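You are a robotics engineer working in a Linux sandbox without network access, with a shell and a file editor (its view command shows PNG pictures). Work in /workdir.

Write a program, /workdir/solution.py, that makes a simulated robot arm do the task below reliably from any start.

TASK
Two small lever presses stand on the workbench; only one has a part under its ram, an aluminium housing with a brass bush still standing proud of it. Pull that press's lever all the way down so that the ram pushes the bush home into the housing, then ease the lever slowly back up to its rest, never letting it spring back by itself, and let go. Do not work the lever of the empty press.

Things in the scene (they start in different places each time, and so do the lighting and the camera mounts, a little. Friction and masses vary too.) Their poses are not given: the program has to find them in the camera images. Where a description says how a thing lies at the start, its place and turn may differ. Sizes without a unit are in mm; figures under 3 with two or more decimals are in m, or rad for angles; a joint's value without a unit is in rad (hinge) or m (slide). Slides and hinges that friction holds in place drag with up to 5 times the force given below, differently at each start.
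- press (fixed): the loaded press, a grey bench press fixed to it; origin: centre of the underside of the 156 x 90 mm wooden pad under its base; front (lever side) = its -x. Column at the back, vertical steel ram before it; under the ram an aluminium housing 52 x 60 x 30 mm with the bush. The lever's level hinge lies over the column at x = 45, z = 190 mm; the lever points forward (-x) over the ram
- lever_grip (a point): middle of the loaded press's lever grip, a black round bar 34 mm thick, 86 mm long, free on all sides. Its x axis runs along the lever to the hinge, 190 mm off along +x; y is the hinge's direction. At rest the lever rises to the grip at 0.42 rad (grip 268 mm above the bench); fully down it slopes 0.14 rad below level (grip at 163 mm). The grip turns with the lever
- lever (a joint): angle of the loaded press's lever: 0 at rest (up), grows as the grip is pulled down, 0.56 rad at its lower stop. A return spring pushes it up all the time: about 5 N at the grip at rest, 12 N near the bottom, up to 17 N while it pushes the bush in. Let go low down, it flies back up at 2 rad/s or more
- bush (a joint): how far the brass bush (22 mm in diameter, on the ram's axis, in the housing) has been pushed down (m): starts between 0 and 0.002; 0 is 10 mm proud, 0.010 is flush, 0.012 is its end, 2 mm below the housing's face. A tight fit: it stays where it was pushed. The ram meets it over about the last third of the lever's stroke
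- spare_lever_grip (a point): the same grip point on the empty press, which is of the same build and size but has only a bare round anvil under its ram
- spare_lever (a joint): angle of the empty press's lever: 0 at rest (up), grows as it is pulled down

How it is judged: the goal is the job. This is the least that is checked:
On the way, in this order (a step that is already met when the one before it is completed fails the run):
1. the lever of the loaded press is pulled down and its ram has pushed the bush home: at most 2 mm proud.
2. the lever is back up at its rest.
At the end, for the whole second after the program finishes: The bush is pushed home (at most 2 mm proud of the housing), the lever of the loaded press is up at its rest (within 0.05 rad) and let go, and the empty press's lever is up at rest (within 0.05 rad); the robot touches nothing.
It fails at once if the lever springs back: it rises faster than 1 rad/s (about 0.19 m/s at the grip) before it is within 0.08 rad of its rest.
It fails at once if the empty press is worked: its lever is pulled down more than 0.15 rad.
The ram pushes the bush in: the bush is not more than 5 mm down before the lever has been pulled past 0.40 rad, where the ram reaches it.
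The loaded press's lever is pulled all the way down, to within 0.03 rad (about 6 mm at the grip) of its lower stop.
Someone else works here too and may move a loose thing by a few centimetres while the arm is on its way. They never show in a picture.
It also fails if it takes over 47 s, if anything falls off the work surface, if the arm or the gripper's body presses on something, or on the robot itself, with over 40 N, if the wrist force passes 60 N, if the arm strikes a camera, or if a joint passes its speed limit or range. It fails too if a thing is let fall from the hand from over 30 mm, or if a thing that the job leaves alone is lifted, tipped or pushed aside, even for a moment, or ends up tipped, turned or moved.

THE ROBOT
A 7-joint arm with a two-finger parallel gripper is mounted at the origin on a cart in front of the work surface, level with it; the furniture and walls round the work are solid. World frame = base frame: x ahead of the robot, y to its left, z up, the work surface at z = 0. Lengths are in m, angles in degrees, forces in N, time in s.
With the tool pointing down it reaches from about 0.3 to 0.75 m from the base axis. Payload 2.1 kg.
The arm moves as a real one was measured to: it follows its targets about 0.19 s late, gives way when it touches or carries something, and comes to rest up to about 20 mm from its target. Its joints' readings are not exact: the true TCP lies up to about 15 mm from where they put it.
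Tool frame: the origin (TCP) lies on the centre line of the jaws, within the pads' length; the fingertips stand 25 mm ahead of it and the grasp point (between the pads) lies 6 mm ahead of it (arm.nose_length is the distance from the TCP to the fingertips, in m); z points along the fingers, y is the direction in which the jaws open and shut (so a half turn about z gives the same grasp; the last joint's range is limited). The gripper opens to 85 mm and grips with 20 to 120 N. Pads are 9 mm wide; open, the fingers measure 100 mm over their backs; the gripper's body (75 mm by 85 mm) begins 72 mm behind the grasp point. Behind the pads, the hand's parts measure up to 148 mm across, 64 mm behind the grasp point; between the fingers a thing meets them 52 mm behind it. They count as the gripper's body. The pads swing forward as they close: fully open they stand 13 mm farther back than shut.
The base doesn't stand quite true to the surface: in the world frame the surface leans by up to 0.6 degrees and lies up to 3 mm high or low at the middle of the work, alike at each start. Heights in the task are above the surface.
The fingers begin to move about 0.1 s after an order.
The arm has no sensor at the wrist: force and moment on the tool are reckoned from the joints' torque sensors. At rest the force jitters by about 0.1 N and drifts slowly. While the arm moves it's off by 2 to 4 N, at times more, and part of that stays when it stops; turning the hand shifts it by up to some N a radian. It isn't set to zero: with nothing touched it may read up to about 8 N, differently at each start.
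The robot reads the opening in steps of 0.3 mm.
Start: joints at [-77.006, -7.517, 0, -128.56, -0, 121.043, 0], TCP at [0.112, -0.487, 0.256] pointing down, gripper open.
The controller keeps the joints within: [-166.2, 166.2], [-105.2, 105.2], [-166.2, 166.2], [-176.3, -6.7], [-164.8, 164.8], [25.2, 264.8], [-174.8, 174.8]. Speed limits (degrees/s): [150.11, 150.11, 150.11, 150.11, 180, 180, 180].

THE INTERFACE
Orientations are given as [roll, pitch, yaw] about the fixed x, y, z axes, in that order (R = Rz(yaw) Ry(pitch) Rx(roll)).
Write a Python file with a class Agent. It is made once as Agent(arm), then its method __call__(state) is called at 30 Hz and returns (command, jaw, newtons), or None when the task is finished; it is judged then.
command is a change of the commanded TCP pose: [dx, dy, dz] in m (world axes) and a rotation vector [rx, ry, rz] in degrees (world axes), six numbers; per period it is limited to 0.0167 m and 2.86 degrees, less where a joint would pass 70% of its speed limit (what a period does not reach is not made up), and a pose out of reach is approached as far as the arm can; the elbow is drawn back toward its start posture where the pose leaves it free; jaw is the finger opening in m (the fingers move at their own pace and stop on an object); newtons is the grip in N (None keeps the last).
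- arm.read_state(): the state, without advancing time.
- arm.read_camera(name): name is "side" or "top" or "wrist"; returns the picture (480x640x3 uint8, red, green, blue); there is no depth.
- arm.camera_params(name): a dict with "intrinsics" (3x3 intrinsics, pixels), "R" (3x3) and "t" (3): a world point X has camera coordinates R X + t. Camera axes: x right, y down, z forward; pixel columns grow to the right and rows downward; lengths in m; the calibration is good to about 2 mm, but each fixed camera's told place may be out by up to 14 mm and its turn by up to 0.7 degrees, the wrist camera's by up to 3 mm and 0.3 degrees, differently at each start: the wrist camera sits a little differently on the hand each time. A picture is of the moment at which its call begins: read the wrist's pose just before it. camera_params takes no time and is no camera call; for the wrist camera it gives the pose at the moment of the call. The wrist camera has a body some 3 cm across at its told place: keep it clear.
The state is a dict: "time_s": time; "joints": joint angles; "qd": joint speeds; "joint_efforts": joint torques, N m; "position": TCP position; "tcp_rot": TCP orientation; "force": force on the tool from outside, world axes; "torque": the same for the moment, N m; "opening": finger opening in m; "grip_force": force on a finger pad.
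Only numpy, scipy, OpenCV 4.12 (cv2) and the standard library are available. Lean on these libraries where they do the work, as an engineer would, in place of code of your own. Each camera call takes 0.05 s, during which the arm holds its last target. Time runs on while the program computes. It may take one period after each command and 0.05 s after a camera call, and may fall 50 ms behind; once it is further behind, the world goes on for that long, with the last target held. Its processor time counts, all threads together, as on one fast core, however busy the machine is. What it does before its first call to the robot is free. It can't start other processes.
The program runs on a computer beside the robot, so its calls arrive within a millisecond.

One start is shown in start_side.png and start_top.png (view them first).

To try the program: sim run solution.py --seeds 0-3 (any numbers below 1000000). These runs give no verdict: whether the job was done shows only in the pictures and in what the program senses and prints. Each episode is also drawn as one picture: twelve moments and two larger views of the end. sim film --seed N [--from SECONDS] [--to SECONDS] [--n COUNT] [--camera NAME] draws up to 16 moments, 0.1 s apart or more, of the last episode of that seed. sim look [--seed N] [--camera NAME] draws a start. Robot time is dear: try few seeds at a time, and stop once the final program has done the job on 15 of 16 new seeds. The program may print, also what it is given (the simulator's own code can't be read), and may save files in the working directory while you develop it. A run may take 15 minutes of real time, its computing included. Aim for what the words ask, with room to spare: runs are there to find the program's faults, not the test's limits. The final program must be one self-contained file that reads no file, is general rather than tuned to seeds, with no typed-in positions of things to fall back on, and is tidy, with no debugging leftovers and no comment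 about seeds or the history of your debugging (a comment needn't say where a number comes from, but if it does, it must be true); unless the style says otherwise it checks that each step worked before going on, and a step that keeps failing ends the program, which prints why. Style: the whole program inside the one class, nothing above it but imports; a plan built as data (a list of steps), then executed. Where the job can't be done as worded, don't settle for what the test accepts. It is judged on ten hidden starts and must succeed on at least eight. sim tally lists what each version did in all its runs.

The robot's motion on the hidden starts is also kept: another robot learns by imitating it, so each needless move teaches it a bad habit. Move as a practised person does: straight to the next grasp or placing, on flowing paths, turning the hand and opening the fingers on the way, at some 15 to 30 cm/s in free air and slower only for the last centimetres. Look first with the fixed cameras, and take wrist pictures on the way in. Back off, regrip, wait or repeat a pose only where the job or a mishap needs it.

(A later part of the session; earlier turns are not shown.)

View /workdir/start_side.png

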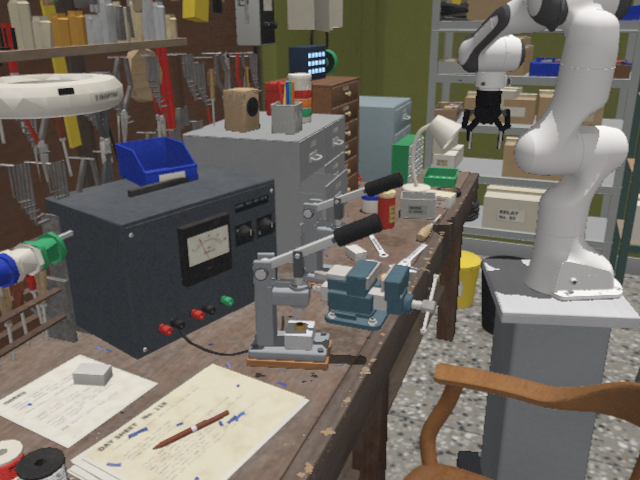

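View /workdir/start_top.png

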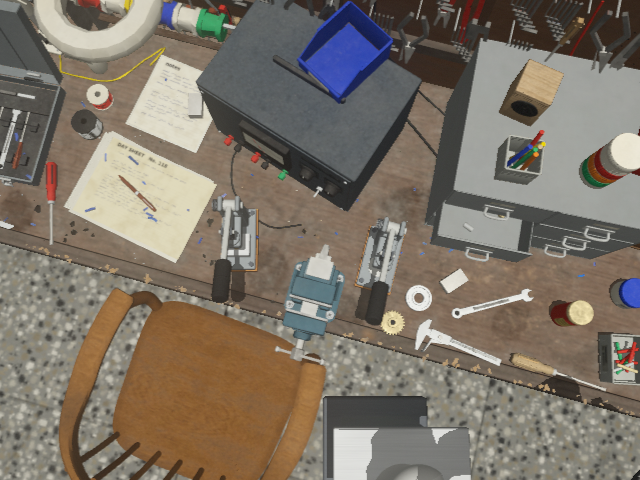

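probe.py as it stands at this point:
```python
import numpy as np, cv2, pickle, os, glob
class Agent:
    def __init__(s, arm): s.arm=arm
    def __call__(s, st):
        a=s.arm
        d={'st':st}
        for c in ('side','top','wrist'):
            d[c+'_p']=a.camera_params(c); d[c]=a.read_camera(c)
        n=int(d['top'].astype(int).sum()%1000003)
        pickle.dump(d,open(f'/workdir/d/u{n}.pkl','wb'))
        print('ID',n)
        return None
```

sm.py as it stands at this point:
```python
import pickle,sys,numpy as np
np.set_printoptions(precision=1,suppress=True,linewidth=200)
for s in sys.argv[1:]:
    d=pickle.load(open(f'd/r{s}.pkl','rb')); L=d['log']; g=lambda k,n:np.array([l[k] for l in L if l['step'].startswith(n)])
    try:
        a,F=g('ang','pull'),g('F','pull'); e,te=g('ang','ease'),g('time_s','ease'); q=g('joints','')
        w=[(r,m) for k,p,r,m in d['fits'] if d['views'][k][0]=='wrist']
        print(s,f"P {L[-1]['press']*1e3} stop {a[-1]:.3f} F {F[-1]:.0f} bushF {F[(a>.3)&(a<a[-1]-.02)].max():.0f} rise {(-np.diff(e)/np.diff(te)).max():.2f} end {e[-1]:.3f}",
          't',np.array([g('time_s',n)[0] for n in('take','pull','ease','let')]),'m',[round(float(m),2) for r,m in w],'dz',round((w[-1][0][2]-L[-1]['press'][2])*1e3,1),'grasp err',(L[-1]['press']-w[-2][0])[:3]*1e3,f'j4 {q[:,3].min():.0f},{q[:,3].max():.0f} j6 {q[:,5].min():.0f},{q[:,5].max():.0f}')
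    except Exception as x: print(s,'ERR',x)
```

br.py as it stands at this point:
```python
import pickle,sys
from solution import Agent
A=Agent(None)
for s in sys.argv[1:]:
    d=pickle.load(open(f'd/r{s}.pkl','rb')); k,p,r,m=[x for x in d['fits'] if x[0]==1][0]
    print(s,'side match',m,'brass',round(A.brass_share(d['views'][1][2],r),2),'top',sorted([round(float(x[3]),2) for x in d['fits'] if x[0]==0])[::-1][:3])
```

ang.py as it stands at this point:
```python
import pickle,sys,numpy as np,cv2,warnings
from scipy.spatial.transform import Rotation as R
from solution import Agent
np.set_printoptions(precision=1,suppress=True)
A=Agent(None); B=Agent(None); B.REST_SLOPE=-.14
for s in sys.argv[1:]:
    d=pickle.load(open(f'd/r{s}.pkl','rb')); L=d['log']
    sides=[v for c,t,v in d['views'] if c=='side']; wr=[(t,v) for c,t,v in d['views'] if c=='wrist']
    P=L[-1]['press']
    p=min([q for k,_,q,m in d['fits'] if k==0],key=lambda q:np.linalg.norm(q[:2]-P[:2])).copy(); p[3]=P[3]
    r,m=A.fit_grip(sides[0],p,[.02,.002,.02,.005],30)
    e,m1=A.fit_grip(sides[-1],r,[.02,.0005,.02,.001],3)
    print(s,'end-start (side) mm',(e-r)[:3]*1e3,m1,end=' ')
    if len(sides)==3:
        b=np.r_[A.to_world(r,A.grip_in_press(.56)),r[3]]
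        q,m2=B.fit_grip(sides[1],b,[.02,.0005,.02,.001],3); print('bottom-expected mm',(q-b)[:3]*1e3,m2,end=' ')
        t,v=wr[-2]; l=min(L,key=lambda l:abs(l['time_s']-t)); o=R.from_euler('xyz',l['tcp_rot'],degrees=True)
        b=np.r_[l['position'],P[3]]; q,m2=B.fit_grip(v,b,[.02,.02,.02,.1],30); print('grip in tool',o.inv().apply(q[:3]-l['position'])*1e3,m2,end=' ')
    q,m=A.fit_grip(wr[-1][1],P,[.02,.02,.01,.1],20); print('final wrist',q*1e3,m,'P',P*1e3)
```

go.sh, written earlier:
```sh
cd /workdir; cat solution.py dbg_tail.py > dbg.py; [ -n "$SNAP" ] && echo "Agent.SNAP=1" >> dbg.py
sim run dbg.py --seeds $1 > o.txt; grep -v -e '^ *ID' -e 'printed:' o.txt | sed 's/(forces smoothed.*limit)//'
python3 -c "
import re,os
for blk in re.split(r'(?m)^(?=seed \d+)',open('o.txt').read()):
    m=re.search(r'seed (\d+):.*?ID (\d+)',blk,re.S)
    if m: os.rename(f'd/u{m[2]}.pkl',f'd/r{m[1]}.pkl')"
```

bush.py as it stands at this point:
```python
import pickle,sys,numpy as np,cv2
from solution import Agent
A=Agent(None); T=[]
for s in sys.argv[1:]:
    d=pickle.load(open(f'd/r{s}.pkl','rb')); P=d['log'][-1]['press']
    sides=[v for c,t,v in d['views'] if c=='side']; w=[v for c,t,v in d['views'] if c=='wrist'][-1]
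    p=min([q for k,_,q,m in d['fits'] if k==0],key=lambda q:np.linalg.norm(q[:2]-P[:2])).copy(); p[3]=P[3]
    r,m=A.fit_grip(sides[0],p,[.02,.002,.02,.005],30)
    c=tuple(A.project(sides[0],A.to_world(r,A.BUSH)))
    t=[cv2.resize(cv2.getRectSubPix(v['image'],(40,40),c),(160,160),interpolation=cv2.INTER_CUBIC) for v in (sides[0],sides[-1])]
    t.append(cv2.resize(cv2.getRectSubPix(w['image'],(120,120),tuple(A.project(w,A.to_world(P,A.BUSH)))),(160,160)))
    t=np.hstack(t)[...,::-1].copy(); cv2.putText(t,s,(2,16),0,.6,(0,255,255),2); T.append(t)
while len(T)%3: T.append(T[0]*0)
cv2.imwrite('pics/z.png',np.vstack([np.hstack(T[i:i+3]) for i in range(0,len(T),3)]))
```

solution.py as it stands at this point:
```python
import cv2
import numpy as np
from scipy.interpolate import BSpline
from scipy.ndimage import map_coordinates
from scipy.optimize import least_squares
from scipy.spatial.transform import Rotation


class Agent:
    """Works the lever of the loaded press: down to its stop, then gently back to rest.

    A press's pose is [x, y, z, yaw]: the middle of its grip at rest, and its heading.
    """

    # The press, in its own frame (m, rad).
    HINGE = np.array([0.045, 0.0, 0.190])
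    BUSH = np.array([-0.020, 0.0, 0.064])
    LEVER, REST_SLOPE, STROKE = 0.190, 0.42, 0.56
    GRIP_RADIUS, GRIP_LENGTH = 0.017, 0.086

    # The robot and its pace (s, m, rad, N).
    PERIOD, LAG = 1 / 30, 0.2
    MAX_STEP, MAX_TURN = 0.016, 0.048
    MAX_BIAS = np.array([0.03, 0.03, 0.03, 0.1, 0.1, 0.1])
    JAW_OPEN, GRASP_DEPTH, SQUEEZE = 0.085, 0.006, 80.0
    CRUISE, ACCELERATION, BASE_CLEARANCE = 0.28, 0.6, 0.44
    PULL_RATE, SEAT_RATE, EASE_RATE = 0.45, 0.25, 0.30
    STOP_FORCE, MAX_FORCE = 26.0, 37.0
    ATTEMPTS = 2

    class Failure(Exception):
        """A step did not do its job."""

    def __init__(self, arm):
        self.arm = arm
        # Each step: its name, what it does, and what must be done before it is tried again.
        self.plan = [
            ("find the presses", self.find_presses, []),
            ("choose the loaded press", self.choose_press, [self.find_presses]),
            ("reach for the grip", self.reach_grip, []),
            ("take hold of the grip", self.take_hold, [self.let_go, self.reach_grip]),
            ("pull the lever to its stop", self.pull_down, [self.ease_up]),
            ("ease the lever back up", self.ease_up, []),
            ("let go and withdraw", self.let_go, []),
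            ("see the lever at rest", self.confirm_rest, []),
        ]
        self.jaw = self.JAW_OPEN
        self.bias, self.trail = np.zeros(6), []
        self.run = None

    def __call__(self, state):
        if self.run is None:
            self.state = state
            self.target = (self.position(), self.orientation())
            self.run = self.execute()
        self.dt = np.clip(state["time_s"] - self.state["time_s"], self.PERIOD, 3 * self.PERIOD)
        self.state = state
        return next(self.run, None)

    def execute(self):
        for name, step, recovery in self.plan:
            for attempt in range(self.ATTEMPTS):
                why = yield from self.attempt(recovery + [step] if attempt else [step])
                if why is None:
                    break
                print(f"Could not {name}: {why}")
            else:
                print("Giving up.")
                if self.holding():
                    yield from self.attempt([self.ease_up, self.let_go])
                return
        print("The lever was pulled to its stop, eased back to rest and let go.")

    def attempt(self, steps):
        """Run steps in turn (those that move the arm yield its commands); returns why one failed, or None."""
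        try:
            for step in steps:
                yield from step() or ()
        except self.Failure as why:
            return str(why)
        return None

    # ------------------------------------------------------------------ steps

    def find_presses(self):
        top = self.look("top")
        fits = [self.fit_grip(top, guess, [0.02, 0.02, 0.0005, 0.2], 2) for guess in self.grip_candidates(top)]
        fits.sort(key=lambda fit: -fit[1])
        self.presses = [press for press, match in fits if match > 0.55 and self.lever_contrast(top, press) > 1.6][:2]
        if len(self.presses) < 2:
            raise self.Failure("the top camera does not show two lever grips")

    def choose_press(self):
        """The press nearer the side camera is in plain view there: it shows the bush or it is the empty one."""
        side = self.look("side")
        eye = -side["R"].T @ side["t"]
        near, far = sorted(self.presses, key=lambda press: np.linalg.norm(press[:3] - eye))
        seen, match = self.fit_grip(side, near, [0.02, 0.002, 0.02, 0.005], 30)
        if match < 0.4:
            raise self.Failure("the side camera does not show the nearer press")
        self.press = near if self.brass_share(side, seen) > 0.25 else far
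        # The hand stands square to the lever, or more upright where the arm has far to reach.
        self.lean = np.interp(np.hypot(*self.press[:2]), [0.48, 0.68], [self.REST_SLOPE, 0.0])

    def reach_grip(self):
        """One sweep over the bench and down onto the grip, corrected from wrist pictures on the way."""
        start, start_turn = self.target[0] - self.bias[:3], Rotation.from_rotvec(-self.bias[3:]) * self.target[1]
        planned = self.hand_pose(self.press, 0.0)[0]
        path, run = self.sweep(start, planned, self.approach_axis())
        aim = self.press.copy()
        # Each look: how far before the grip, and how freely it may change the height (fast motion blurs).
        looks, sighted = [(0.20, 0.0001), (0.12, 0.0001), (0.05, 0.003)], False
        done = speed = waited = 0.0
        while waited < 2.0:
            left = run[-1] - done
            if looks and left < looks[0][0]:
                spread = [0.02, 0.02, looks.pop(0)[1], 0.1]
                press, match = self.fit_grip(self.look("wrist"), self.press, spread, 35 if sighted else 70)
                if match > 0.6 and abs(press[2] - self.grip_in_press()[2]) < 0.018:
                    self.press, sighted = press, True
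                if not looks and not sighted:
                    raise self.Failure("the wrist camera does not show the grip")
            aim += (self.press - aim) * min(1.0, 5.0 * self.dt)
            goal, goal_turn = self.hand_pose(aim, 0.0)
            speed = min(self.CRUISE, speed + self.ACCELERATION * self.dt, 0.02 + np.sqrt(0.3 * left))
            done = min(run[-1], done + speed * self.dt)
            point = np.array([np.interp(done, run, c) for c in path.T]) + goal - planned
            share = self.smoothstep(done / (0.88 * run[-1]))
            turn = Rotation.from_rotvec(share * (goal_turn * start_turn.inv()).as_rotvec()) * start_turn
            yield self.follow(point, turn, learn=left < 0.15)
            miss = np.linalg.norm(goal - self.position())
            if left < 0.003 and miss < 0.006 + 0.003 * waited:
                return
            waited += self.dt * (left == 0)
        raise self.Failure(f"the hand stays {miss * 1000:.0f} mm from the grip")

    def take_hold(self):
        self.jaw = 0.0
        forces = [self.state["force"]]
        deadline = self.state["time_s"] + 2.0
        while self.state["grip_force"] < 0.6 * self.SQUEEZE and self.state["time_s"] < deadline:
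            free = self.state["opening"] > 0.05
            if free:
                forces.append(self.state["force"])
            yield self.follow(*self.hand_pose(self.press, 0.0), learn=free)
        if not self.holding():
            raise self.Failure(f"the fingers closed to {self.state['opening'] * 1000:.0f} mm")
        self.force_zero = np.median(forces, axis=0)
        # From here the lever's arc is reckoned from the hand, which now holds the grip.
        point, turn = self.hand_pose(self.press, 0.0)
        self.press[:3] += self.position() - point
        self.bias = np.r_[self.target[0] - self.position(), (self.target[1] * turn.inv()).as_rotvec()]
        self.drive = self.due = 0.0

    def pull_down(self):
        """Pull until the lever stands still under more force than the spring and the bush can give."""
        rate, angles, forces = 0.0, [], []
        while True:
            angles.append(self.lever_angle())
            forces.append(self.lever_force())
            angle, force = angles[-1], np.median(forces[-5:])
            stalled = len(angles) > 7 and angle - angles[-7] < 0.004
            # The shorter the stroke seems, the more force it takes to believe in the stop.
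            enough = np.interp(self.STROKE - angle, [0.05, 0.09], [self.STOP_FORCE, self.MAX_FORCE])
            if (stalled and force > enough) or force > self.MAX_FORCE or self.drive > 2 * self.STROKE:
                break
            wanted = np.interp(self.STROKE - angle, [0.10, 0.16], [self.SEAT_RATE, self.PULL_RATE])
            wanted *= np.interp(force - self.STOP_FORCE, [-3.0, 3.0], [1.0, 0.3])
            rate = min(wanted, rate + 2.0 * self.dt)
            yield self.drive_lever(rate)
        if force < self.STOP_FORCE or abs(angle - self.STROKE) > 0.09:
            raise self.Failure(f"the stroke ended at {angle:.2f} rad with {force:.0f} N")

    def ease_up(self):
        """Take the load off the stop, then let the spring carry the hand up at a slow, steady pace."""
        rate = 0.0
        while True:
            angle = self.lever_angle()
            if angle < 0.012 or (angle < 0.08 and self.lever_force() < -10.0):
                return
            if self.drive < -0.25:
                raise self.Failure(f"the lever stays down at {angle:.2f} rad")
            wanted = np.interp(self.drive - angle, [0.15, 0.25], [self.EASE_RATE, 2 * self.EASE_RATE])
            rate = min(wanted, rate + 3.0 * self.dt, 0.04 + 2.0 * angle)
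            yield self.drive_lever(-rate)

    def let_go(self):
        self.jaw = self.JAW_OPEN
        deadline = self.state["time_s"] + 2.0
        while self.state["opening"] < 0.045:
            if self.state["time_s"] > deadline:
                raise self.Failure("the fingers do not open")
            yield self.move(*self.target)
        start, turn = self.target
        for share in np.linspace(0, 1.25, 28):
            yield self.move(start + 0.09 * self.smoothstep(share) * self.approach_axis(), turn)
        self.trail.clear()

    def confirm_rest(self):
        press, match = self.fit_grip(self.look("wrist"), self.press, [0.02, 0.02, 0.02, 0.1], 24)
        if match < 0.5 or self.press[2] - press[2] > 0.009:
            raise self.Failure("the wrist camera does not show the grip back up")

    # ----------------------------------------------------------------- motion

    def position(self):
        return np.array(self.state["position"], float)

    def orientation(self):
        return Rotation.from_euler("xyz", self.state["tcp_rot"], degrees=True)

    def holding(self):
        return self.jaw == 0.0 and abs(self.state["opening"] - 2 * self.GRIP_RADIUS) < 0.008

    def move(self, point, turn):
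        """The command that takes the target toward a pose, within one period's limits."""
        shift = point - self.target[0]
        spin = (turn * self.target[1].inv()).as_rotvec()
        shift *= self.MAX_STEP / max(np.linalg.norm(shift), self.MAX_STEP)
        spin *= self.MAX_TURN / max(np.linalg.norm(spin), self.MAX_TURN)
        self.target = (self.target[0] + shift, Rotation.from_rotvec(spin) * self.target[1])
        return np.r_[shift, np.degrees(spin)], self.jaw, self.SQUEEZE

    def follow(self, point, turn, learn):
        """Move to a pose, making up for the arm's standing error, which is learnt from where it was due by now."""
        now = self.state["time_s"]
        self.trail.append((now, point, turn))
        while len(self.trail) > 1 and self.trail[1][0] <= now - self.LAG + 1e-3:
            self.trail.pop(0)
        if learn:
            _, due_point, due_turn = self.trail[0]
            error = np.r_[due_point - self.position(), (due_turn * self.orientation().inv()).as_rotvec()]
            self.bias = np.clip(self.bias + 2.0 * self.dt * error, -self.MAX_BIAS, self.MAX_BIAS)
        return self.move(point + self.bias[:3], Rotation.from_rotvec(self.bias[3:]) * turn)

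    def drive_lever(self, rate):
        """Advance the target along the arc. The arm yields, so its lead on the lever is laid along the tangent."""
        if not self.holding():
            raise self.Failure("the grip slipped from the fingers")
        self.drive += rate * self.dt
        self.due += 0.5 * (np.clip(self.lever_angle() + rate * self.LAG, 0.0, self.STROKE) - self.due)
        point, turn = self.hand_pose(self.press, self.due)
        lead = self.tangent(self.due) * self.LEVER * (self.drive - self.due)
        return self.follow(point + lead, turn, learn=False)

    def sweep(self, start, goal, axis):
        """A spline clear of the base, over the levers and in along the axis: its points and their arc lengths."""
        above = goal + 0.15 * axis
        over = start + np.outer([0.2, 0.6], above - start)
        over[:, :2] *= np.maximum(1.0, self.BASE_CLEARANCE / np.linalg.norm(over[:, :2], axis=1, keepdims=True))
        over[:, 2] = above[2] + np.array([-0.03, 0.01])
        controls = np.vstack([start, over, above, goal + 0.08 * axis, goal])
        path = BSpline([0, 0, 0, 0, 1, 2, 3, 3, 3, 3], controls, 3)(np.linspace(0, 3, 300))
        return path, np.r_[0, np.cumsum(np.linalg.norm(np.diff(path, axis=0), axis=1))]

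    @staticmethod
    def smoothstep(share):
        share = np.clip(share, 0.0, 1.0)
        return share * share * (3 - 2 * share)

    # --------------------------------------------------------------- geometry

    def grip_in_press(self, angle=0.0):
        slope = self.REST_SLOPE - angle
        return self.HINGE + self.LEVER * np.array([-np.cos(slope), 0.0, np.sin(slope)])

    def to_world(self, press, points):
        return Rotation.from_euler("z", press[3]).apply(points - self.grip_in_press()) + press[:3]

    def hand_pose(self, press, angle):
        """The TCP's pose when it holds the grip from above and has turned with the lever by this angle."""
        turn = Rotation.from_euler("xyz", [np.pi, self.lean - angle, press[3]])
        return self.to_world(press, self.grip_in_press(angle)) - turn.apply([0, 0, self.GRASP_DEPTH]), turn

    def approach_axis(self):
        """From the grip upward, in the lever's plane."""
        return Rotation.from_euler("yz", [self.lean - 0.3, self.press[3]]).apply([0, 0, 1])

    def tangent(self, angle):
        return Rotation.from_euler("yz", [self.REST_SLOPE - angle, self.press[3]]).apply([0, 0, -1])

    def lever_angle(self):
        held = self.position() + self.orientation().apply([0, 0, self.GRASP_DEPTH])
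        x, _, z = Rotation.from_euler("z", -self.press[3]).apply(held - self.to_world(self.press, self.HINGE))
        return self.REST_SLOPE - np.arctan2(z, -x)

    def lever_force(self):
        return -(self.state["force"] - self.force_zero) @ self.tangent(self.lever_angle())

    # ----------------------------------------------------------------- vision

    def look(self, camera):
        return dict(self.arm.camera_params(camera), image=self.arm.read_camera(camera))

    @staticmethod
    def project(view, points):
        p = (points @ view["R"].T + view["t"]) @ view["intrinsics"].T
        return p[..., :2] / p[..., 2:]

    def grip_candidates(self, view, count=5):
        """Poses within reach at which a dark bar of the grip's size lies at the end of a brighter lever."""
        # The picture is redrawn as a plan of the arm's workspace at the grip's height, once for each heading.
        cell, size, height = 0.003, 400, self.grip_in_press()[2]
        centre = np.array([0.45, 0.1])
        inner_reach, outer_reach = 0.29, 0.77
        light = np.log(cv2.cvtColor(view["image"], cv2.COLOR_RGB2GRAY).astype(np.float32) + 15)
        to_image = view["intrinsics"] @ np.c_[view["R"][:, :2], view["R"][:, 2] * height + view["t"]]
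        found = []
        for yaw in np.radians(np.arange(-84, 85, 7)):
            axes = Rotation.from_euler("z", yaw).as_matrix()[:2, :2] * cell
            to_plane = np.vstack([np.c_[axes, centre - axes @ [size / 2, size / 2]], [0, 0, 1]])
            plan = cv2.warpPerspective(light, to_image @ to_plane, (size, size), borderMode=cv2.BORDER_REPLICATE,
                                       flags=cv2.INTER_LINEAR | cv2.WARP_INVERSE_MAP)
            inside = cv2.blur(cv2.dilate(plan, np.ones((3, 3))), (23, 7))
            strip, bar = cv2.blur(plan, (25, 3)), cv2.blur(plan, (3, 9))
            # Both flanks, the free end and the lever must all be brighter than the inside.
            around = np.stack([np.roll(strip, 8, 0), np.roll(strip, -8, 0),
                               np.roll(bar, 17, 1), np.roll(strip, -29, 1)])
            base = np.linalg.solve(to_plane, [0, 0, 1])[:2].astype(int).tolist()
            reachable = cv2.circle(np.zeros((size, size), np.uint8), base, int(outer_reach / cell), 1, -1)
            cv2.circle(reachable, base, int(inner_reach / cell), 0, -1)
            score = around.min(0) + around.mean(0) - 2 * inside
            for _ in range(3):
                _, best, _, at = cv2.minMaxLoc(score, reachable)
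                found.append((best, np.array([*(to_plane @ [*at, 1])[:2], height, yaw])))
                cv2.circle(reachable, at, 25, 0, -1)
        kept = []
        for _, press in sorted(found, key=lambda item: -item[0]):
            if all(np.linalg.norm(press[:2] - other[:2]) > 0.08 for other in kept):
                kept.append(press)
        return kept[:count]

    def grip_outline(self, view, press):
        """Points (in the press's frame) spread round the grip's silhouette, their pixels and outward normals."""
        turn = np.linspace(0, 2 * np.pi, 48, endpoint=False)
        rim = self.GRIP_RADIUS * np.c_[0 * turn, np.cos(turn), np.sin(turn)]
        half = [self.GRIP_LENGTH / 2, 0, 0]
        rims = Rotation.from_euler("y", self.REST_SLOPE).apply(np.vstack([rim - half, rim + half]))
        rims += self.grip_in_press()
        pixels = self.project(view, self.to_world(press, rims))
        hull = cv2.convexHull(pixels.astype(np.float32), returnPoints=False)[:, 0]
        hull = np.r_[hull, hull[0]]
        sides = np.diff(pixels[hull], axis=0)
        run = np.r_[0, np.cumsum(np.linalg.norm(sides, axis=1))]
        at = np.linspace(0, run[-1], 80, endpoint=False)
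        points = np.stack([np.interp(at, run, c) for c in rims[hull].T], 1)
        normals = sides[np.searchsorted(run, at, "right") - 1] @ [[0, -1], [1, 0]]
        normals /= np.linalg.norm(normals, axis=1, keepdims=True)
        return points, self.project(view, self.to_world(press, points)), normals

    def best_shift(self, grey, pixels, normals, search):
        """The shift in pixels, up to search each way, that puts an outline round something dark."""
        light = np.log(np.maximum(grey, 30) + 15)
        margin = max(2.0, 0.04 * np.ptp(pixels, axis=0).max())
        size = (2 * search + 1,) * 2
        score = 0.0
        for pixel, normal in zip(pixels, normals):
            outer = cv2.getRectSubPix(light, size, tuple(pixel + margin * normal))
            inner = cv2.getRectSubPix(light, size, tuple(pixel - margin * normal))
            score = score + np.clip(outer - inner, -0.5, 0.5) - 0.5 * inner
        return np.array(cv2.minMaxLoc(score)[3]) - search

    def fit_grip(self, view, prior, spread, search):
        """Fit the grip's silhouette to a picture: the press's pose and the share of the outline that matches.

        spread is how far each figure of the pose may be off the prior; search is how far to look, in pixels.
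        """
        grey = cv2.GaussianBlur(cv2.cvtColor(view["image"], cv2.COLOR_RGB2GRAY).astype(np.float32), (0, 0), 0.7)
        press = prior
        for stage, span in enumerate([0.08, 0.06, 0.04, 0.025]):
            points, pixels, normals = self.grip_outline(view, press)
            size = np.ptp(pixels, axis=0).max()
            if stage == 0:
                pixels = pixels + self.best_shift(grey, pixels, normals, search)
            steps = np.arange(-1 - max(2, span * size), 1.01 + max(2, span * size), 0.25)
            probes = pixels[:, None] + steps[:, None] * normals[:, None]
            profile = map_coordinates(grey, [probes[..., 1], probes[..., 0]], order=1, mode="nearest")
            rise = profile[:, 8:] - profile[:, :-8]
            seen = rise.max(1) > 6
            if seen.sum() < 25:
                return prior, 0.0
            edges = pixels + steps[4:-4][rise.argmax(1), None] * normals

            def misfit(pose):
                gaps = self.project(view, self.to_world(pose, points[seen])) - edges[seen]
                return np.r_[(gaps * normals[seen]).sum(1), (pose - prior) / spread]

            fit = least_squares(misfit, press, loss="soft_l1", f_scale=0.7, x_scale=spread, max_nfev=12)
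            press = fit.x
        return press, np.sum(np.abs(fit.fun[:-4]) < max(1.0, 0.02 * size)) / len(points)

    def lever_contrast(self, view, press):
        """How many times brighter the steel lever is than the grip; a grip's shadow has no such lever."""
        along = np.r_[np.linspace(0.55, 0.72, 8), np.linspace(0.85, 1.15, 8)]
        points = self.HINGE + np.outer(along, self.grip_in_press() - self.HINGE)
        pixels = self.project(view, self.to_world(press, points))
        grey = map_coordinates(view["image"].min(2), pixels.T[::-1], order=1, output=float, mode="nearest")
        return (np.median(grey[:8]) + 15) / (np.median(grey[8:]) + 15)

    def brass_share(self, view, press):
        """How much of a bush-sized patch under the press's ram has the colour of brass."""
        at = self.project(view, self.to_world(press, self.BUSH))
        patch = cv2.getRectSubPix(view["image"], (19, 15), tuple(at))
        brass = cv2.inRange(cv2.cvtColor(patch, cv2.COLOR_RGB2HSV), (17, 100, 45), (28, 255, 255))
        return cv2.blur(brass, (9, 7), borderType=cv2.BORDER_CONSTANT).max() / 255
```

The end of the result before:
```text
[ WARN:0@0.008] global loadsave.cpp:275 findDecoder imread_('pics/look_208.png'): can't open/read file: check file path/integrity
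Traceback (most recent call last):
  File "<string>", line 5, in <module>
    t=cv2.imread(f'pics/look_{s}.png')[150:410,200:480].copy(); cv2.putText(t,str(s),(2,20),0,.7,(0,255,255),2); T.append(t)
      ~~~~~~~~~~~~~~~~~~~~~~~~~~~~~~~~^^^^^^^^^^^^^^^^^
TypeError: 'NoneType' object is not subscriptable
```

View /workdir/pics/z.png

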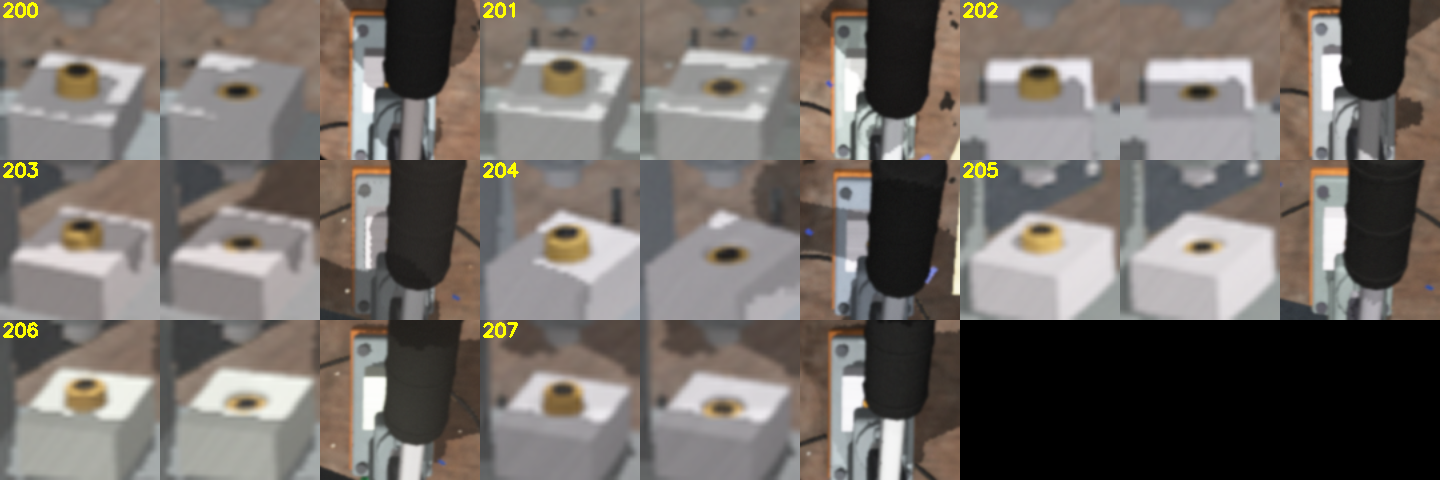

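```bash
cd /workdir; ls pics | grep look | tr '\n' ' '; python3 -c "
import cv2,numpy as np,glob,os
F=sorted(glob.glob('pics/look_*.png'),key=os.path.getmtime)[-20:]
T=[]
for s,f in zip(range(208,228),F):
    t=cv2.imread(f)[150:410,200:480].copy(); cv2.putText(t,str(s),(2,20),0,.7,(0,255,255),2); T.append(t)
cv2.imwrite('pics/z.png',np.vstack([np.hstack(T[i:i+5]) for i in range(0,20,5)]))"
```

View /workdir/pics/z.png

```text
look_1.png look_10.png look_11.png look_12.png look_13.png look_14.png look_15.png look_16.png look_17.png look_18.png look_19.png look_2.png look_20.png look_21.png look_22.png look_23.png look_3.png look_4.png look_5.png look_6.png look_7.png look_8.png look_9.png
```

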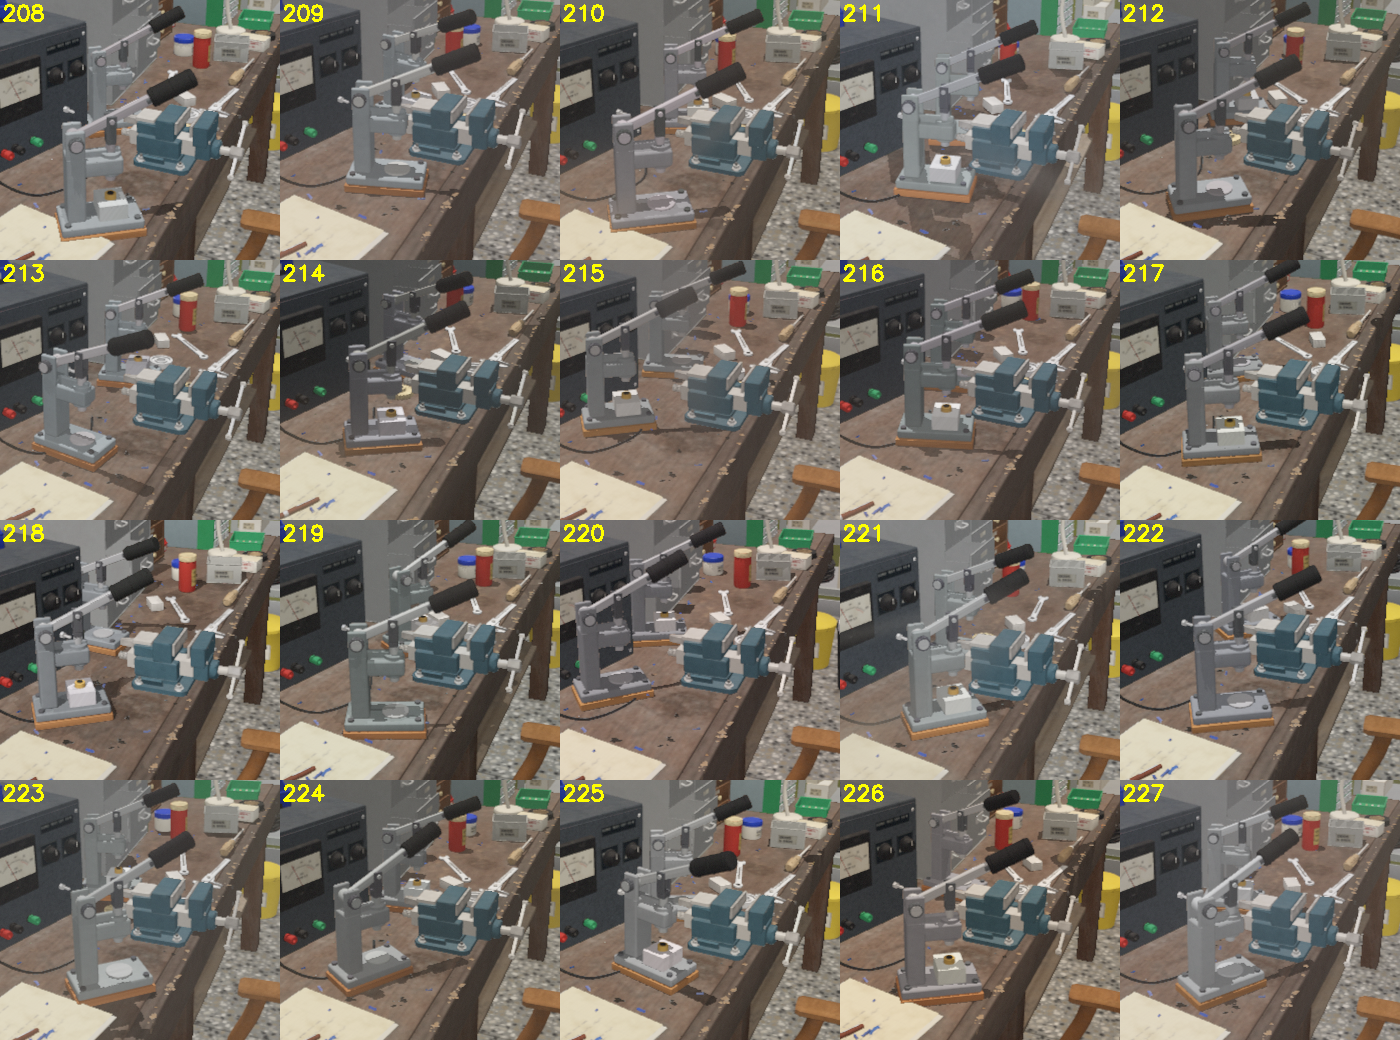

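```bash
cd /workdir; for s in 212 214; do sim run probe.py --seeds $s-$s > o.txt; mv d/u$(grep -o 'ID [0-9]*' o.txt | cut -c4-).pkl d/s$s.pkl; done
cat > t4.py <<'E'
import pickle,glob,numpy as np,cv2
from scipy.ndimage import map_coordinates
from solution import Agent
A=Agent(None); np.set_printoptions(precision=0,suppress=True,linewidth=200)
def views():
    for f in sorted(glob.glob('d/s*.pkl')):
        d=pickle.load(open(f,'rb')); yield f,dict(d['top_p'],image=d['top']),dict(d['side_p'],image=d['side'])
    for f in sorted(glob.glob('d/r???.pkl')):
        d=pickle.load(open(f,'rb')); yield f,d['views'][0][2],d['views'][1][2]
if __name__=='__main__':
  T=[]
  for f,top,side in views():
    A.look=lambda c: top; A.find_presses(); near=max(A.presses,key=lambda p:p[1])
    r,m=A.fit_grip(side,near,[.02,.002,.02,.005],30); c=A.to_world(r,A.BUSH-[0,0,.005])
    hsv=cv2.cvtColor(side['image'],cv2.COLOR_RGB2HSV)
    pts=c+np.array([[-.019,0,0],[.019,0,0],[-.015,.015,0],[.015,.015,0],[0,.021,0]])
    u=A.project(side,pts); print(f,round(A.brass_share(side,r),2),map_coordinates(cv2.blur(hsv[...,1],(3,3)),u.T[::-1],order=1))
    if '21' in f:
        T.append(cv2.resize(cv2.getRectSubPix(side['image'],(80,80),tuple(A.project(side,c))),(640,640),interpolation=0)[...,::-1])
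  cv2.imwrite('pics/z.png',np.hstack(T))
E
python3 t4.py
```

View /workdir/pics/z.png

```text
d/s0.pkl 0.87 [4 6 6 4 5]
d/s1.pkl 0.0 [15 66  6  6  8]
d/s10.pkl 0.62 [ 7 13 13 12 25]
d/s11.pkl 0.81 [5 5 5 5 5]
d/s2.pkl 0.86 [1 2 1 1 2]
d/s212.pkl 0.0 [32 54  4 37  6]
d/s214.pkl 0.62 [ 5  7  5  7 11]
d/s3.pkl 0.0 [68 53  7 29  8]
d/s4.pkl 0.78 [9 9 9 8 7]
d/s5.pkl 0.0 [69 22 26  9 11]
d/s6.pkl 0.76 [5 6 5 4 4]
d/s7.pkl 0.0 [57 59 10 28  4]
d/s8.pkl 0.81 [12 16 12 14 12]
d/s9.pkl 0.0 [46 54 11 57 13]
d/r100.pkl 0.89 [ 6  5  7  5 10]
d/r101.pkl 0.0 [61 43  5  8  4]
d/r102.pkl 0.7 [3 3 4 3 4]
d/r103.pkl 0.0 [51 56  4 13  2]
d/r104.pkl 0.87 [5 3 4 4 4]
d/r105.pkl 0.87 [4 5 3 4 4]
d/r200.pkl 0.92 [ 3  4  3  5 16]
d/r201.pkl 0.81 [2 3 2 2 2]
d/r202.pkl 0.82 [ 9  8  9  8 13]
d/r203.pkl 0.78 [11 10  8  9  9]
d/r204.pkl 0.91 [ 5  7 11  6  8]
d/r205.pkl 0.75 [5 5 4 5 5]
d/r206.pkl 0.79 [ 7  9 10 11 11]
d/r207.pkl 0.68 [4 5 5 6 5]
```

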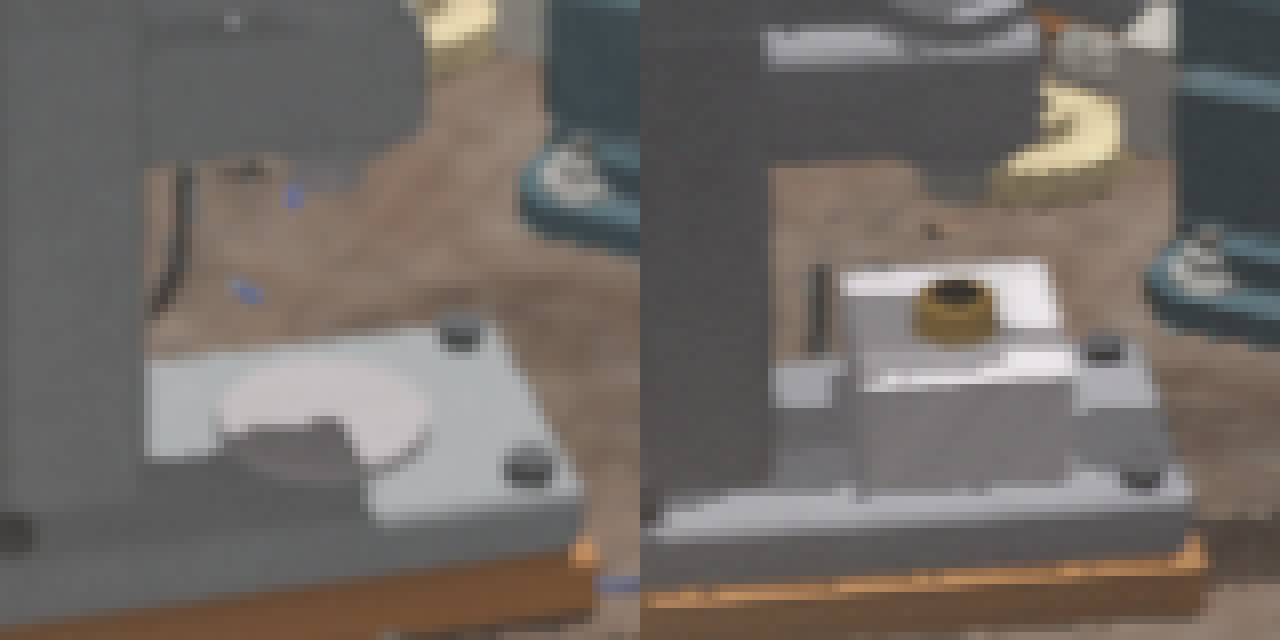

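```bash
cd /workdir; cat > ed.py <<'E'
s=open('solution.py').read()
def rep(a,b):
    global s
    assert s.count(a)==1,a
    s=s.replace(a,b)
rep('''near if self.brass_share(side, seen) > 0.25 else far''','''near if self.brass_share(side, seen) > 0.25 and self.shows_housing(side, seen) else far''')
s+='''
    def shows_housing(self, view, press):
        """Whether colourless metal lies on both sides of the bush's place, unlike brass lying on the bench behind."""
        foot = self.to_world(press, self.BUSH - [0, 0, 0.005])
        pixels = self.project(view, foot + np.outer([-0.019, 0.019], view["R"][0]))
        saturation = cv2.blur(cv2.cvtColor(view["image"], cv2.COLOR_RGB2HSV)[..., 1], (3, 3))
        return map_coordinates(saturation, pixels.T[::-1], order=1).max() < 35
'''
open('solution.py','w').write(s)
E
python3 ed.py; python3 - <<'E'
from t4 import *
for f,top,side in views():
    A.look=lambda c: top; A.find_presses(); near=max(A.presses,key=lambda p:p[1])
    r,m=A.fit_grip(side,near,[.02,.002,.02,.005],30); print(f[2:-4],int(A.brass_share(side,r)>.25),int(A.shows_housing(side,r)),end='; ')
E
echo; for r in 208-211 213-213 218-220; do bash go.sh $r | grep -v -e drawn -e ' run$'; done; S="208 209 210 211 213 218 219 220"; python3 sm.py $S; python3 br.py $S; python3 ang.py $S | cut -c1-50; python3 bush.py $S
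```

View /workdir/pics/z.png

```text
s0 1 1; s1 0 0; s10 1 1; s11 1 1; s2 1 1; s212 0 0; s214 1 1; s3 0 0; s4 1 1; s5 0 0; s6 1 1; s7 0 0; s8 1 1; s9 0 0; r100 1 1; r101 0 0; r102 1 1; r103 0 0; r104 1 1; r105 1 1; r200 1 1; r201 1 1; r202 1 1; r203 1 1; r204 1 1; r205 1 1; r206 1 1; r207 1 1; 
seed 208: ran (14.02 s, 0.44 s of it while the program computed)
  peaks : {'wrist_N': 30.78, 'joint_speed': 0.35}
    The lever was pulled to its stop, eased back to rest and let go.
seed 209: ran (2.03 s, 0.58 s of it while the program computed)
  peaks : {'wrist_N': 0.06, 'joint_speed': 0.0}
    Could not find the presses: the top camera does not show two lever grips
    Could not find the presses: the top camera does not show two lever grips
    Giving up.
seed 210: ran (11.94 s, 0.42 s of it while the program computed)
  peaks : {'wrist_N': 31.91, 'joint_speed': 0.24}
    The lever was pulled to its stop, eased back to rest and let go.
seed 211: ran (13.37 s, 0.32 s of it while the program computed)
  peaks : {'wrist_N': 30.11, 'joint_speed': 0.27}
    The lever was pulled to its stop, eased back to rest and let go.
seed 213: ran (11.95 s, 0.13 s of it while the program computed)
  peaks : {'wrist_N': 34.53, 'joint_speed': 0.25}
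    The lever was pulled to its stop, eased back to rest and let go.
seed 218: ran (13.63 s, 0.22 s of it while the program computed)
  peaks : {'wrist_N': 32.72, 'joint_speed': 0.28}
    The lever was pulled to its stop, eased back to rest and let go.
seed 219: ran (12.03 s, 0.22 s of it while the program computed)
  peaks : {'wrist_N': 33.0, 'joint_speed': 0.2}
    The lever was pulled to its stop, eased back to rest and let go.
seed 220: ran (12.03 s, 0.15 s of it while the program computed)
  peaks : {'wrist_N': 28.96, 'joint_speed': 0.26}
    The lever was pulled to its stop, eased back to rest and let go.
208 P [470.4 437.5 272.9 385.8] stop 0.548 F 28 bushF 18 rise 0.36 end 0.012 t [ 5.8  6.3  8.5 11.5] m [0.62, 0.96, 0.95, 0.97] dz -1.1 grasp err [ 0.6 -0.7  1.6] j4 -132,-82 j6 91,165
209 ERR index -1 is out of bounds for axis 0 with size 0
210 P [441.6  12.3 264.7 139.2] stop 0.554 F 26 bushF 15 rise 0.38 end 0.014 t [4.  4.5 6.5 9.4] m [0.54, 0.91, 0.96, 0.96] dz 6.2 grasp err [ 1.3 -1.  -2.7] j4 -156,-99 j6 74,149
211 P [486.2 331.5 270.3 -38.1] stop 0.540 F 30 bushF 17 rise 0.35 end 0.012 t [ 5.3  5.8  7.9 10.8] m [0.72, 0.93, 0.99, 0.97] dz 1.1 grasp err [1.  0.1 2. ] j4 -134,-87 j6 85,152
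213 P [457.8  22.4 268.3 -44.8] stop 0.555 F 29 bushF 16 rise 0.38 end 0.014 t [3.8 4.3 6.5 9.4] m [0.66, 0.95, 0.96, 0.99] dz 0.0 grasp err [ 0.5  0.9 -0.6] j4 -154,-95 j6 73,149
218 P [547.1 316.2 269.  355.6] stop 0.549 F 27 bushF 15 rise 0.37 end 0.013 t [ 5.3  5.8  8.1 11.1] m [0.46, 1.0, 1.0, 1.0] dz -1.0 grasp err [ 0.6 -0.8  1.4] j4 -136,-83 j6 90,170
219 P [460.4 -31.4 269.5 696. ] stop 0.574 F 29 bushF 17 rise 0.36 end 0.013 t [3.8 4.3 6.5 9.5] m [0.61, 1.0, 0.96, 0.96] dz 3.0 grasp err [ 0.9  0.8 -1.9] j4 -150,-103 j6 81,144
220 P [505.1 -30.1 270.  206. ] stop 0.567 F 29 bushF 19 rise 0.39 end 0.014 t [4.  4.5 6.6 9.5] m [0.5, 1.0, 0.97, 0.99] dz -3.3 grasp err [-1.4  3.2  3.1] j4 -148,-90 j6 77,152
208 side match 0.9625 brass 0.86 top [0.81, 0.79, 0.4]
209 side match 0.7125 brass 0.0 top [0.7, 0.53, 0.34]
210 side match 0.975 brass 0.0 top [0.84, 0.75, 0.36]
211 side match 0.9 brass 0.82 top [0.79, 0.78, 0.46]
213 side match 0.85 brass 0.0 top [0.94, 0.86, 0.74]
218 side match 0.9375 brass 0.89 top [0.97, 0.88, 0.64]
219 side match 0.9375 brass 0.0 top [0.9, 0.84, 0.4]
220 side match 0.8 brass 0.0 top [0.93, 0.84, 0.42]
208 end-start (side) mm [ 0.  -0.1 -0.1] 0.95 fina
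209 end-start (side) mm [ 0.   0.1 -0. ] 0.1625 
Traceback (most recent call last):
  File "/workdir/ang.py", line 19, in <module>
    q,m=A.fit_grip(wr[-1][1],P,[.02,.02,.01,.1],20); print('final wrist',q*1e3,m,'P',P*1e3)
                   ~~^^^^
IndexError: list index out of range
Traceback (most recent call last):
  File "/workdir/bush.py", line 6, in <module>
    sides=[v for c,t,v in d['views'] if c=='side']; w=[v for c,t,v in d['views'] if c=='wrist'][-1]
                                                      ~~~~~~~~~~~~~~~~~~~~~~~~~~~~~~~~~~~~~~~~~^^^^
IndexError: list index out of range
```

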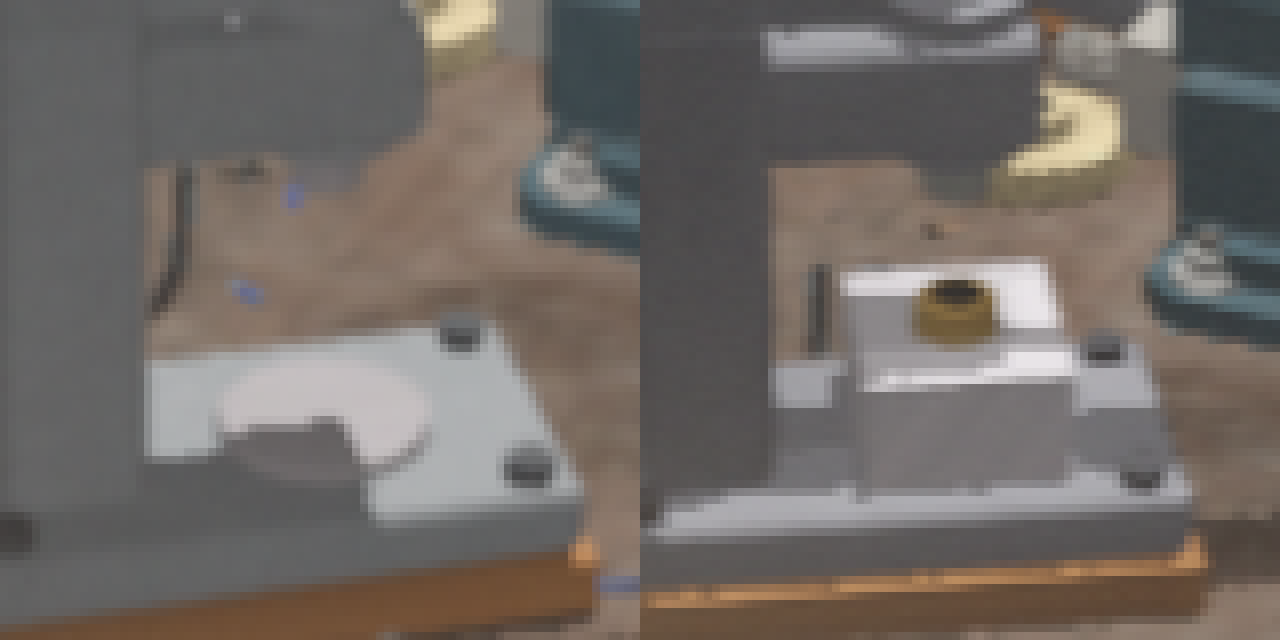

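```bash
cd /workdir; python3 bush.py 208 210 211 213 218 219 220; cp pics/z.png pics/z1.png; python3 - <<'E'
import pickle,cv2,numpy as np
from solution import Agent
A=Agent(None); top=pickle.load(open('d/r209.pkl','rb'))['views'][0][2]
im=cv2.resize(top['image'][160:400,170:450,::-1],None,fx=5,fy=5,interpolation=cv2.INTER_CUBIC)
for p in A.grip_candidates(top):
    q,m=A.fit_grip(top,p,[.02,.02,.0005,.2],2); print(p.round(3),q.round(3),m,A.lever_contrast(top,q))
    for u in A.grip_outline(top,q)[1]: cv2.circle(im,tuple(((u+.5-[170,160])*5).astype(int).tolist()),1,(0,255,0),-1)
cv2.imwrite('pics/z.png',im)
E
```

View /workdir/pics/z.png

View /workdir/pics/z1.png

```text
[0.447 0.349 0.267 0.   ] [ 0.444  0.353  0.267 -0.023] 0.7 2.9792268304868705
[ 0.436  0.116  0.267 -0.733] [ 0.433  0.115  0.267 -0.52 ] 0.525 1.04490090561161
[ 0.452 -0.28   0.267 -0.367] [ 0.437 -0.28   0.267 -0.456] 0.25 1.9001897652477397
[-0.091  0.593  0.267 -0.122] [-0.073  0.594  0.267  0.014] 0.3375 2.3104561641385137
[ 0.655  0.119  0.267 -0.977] [ 0.655  0.116  0.267 -0.846] 0.2875 1.1165915778095012
```

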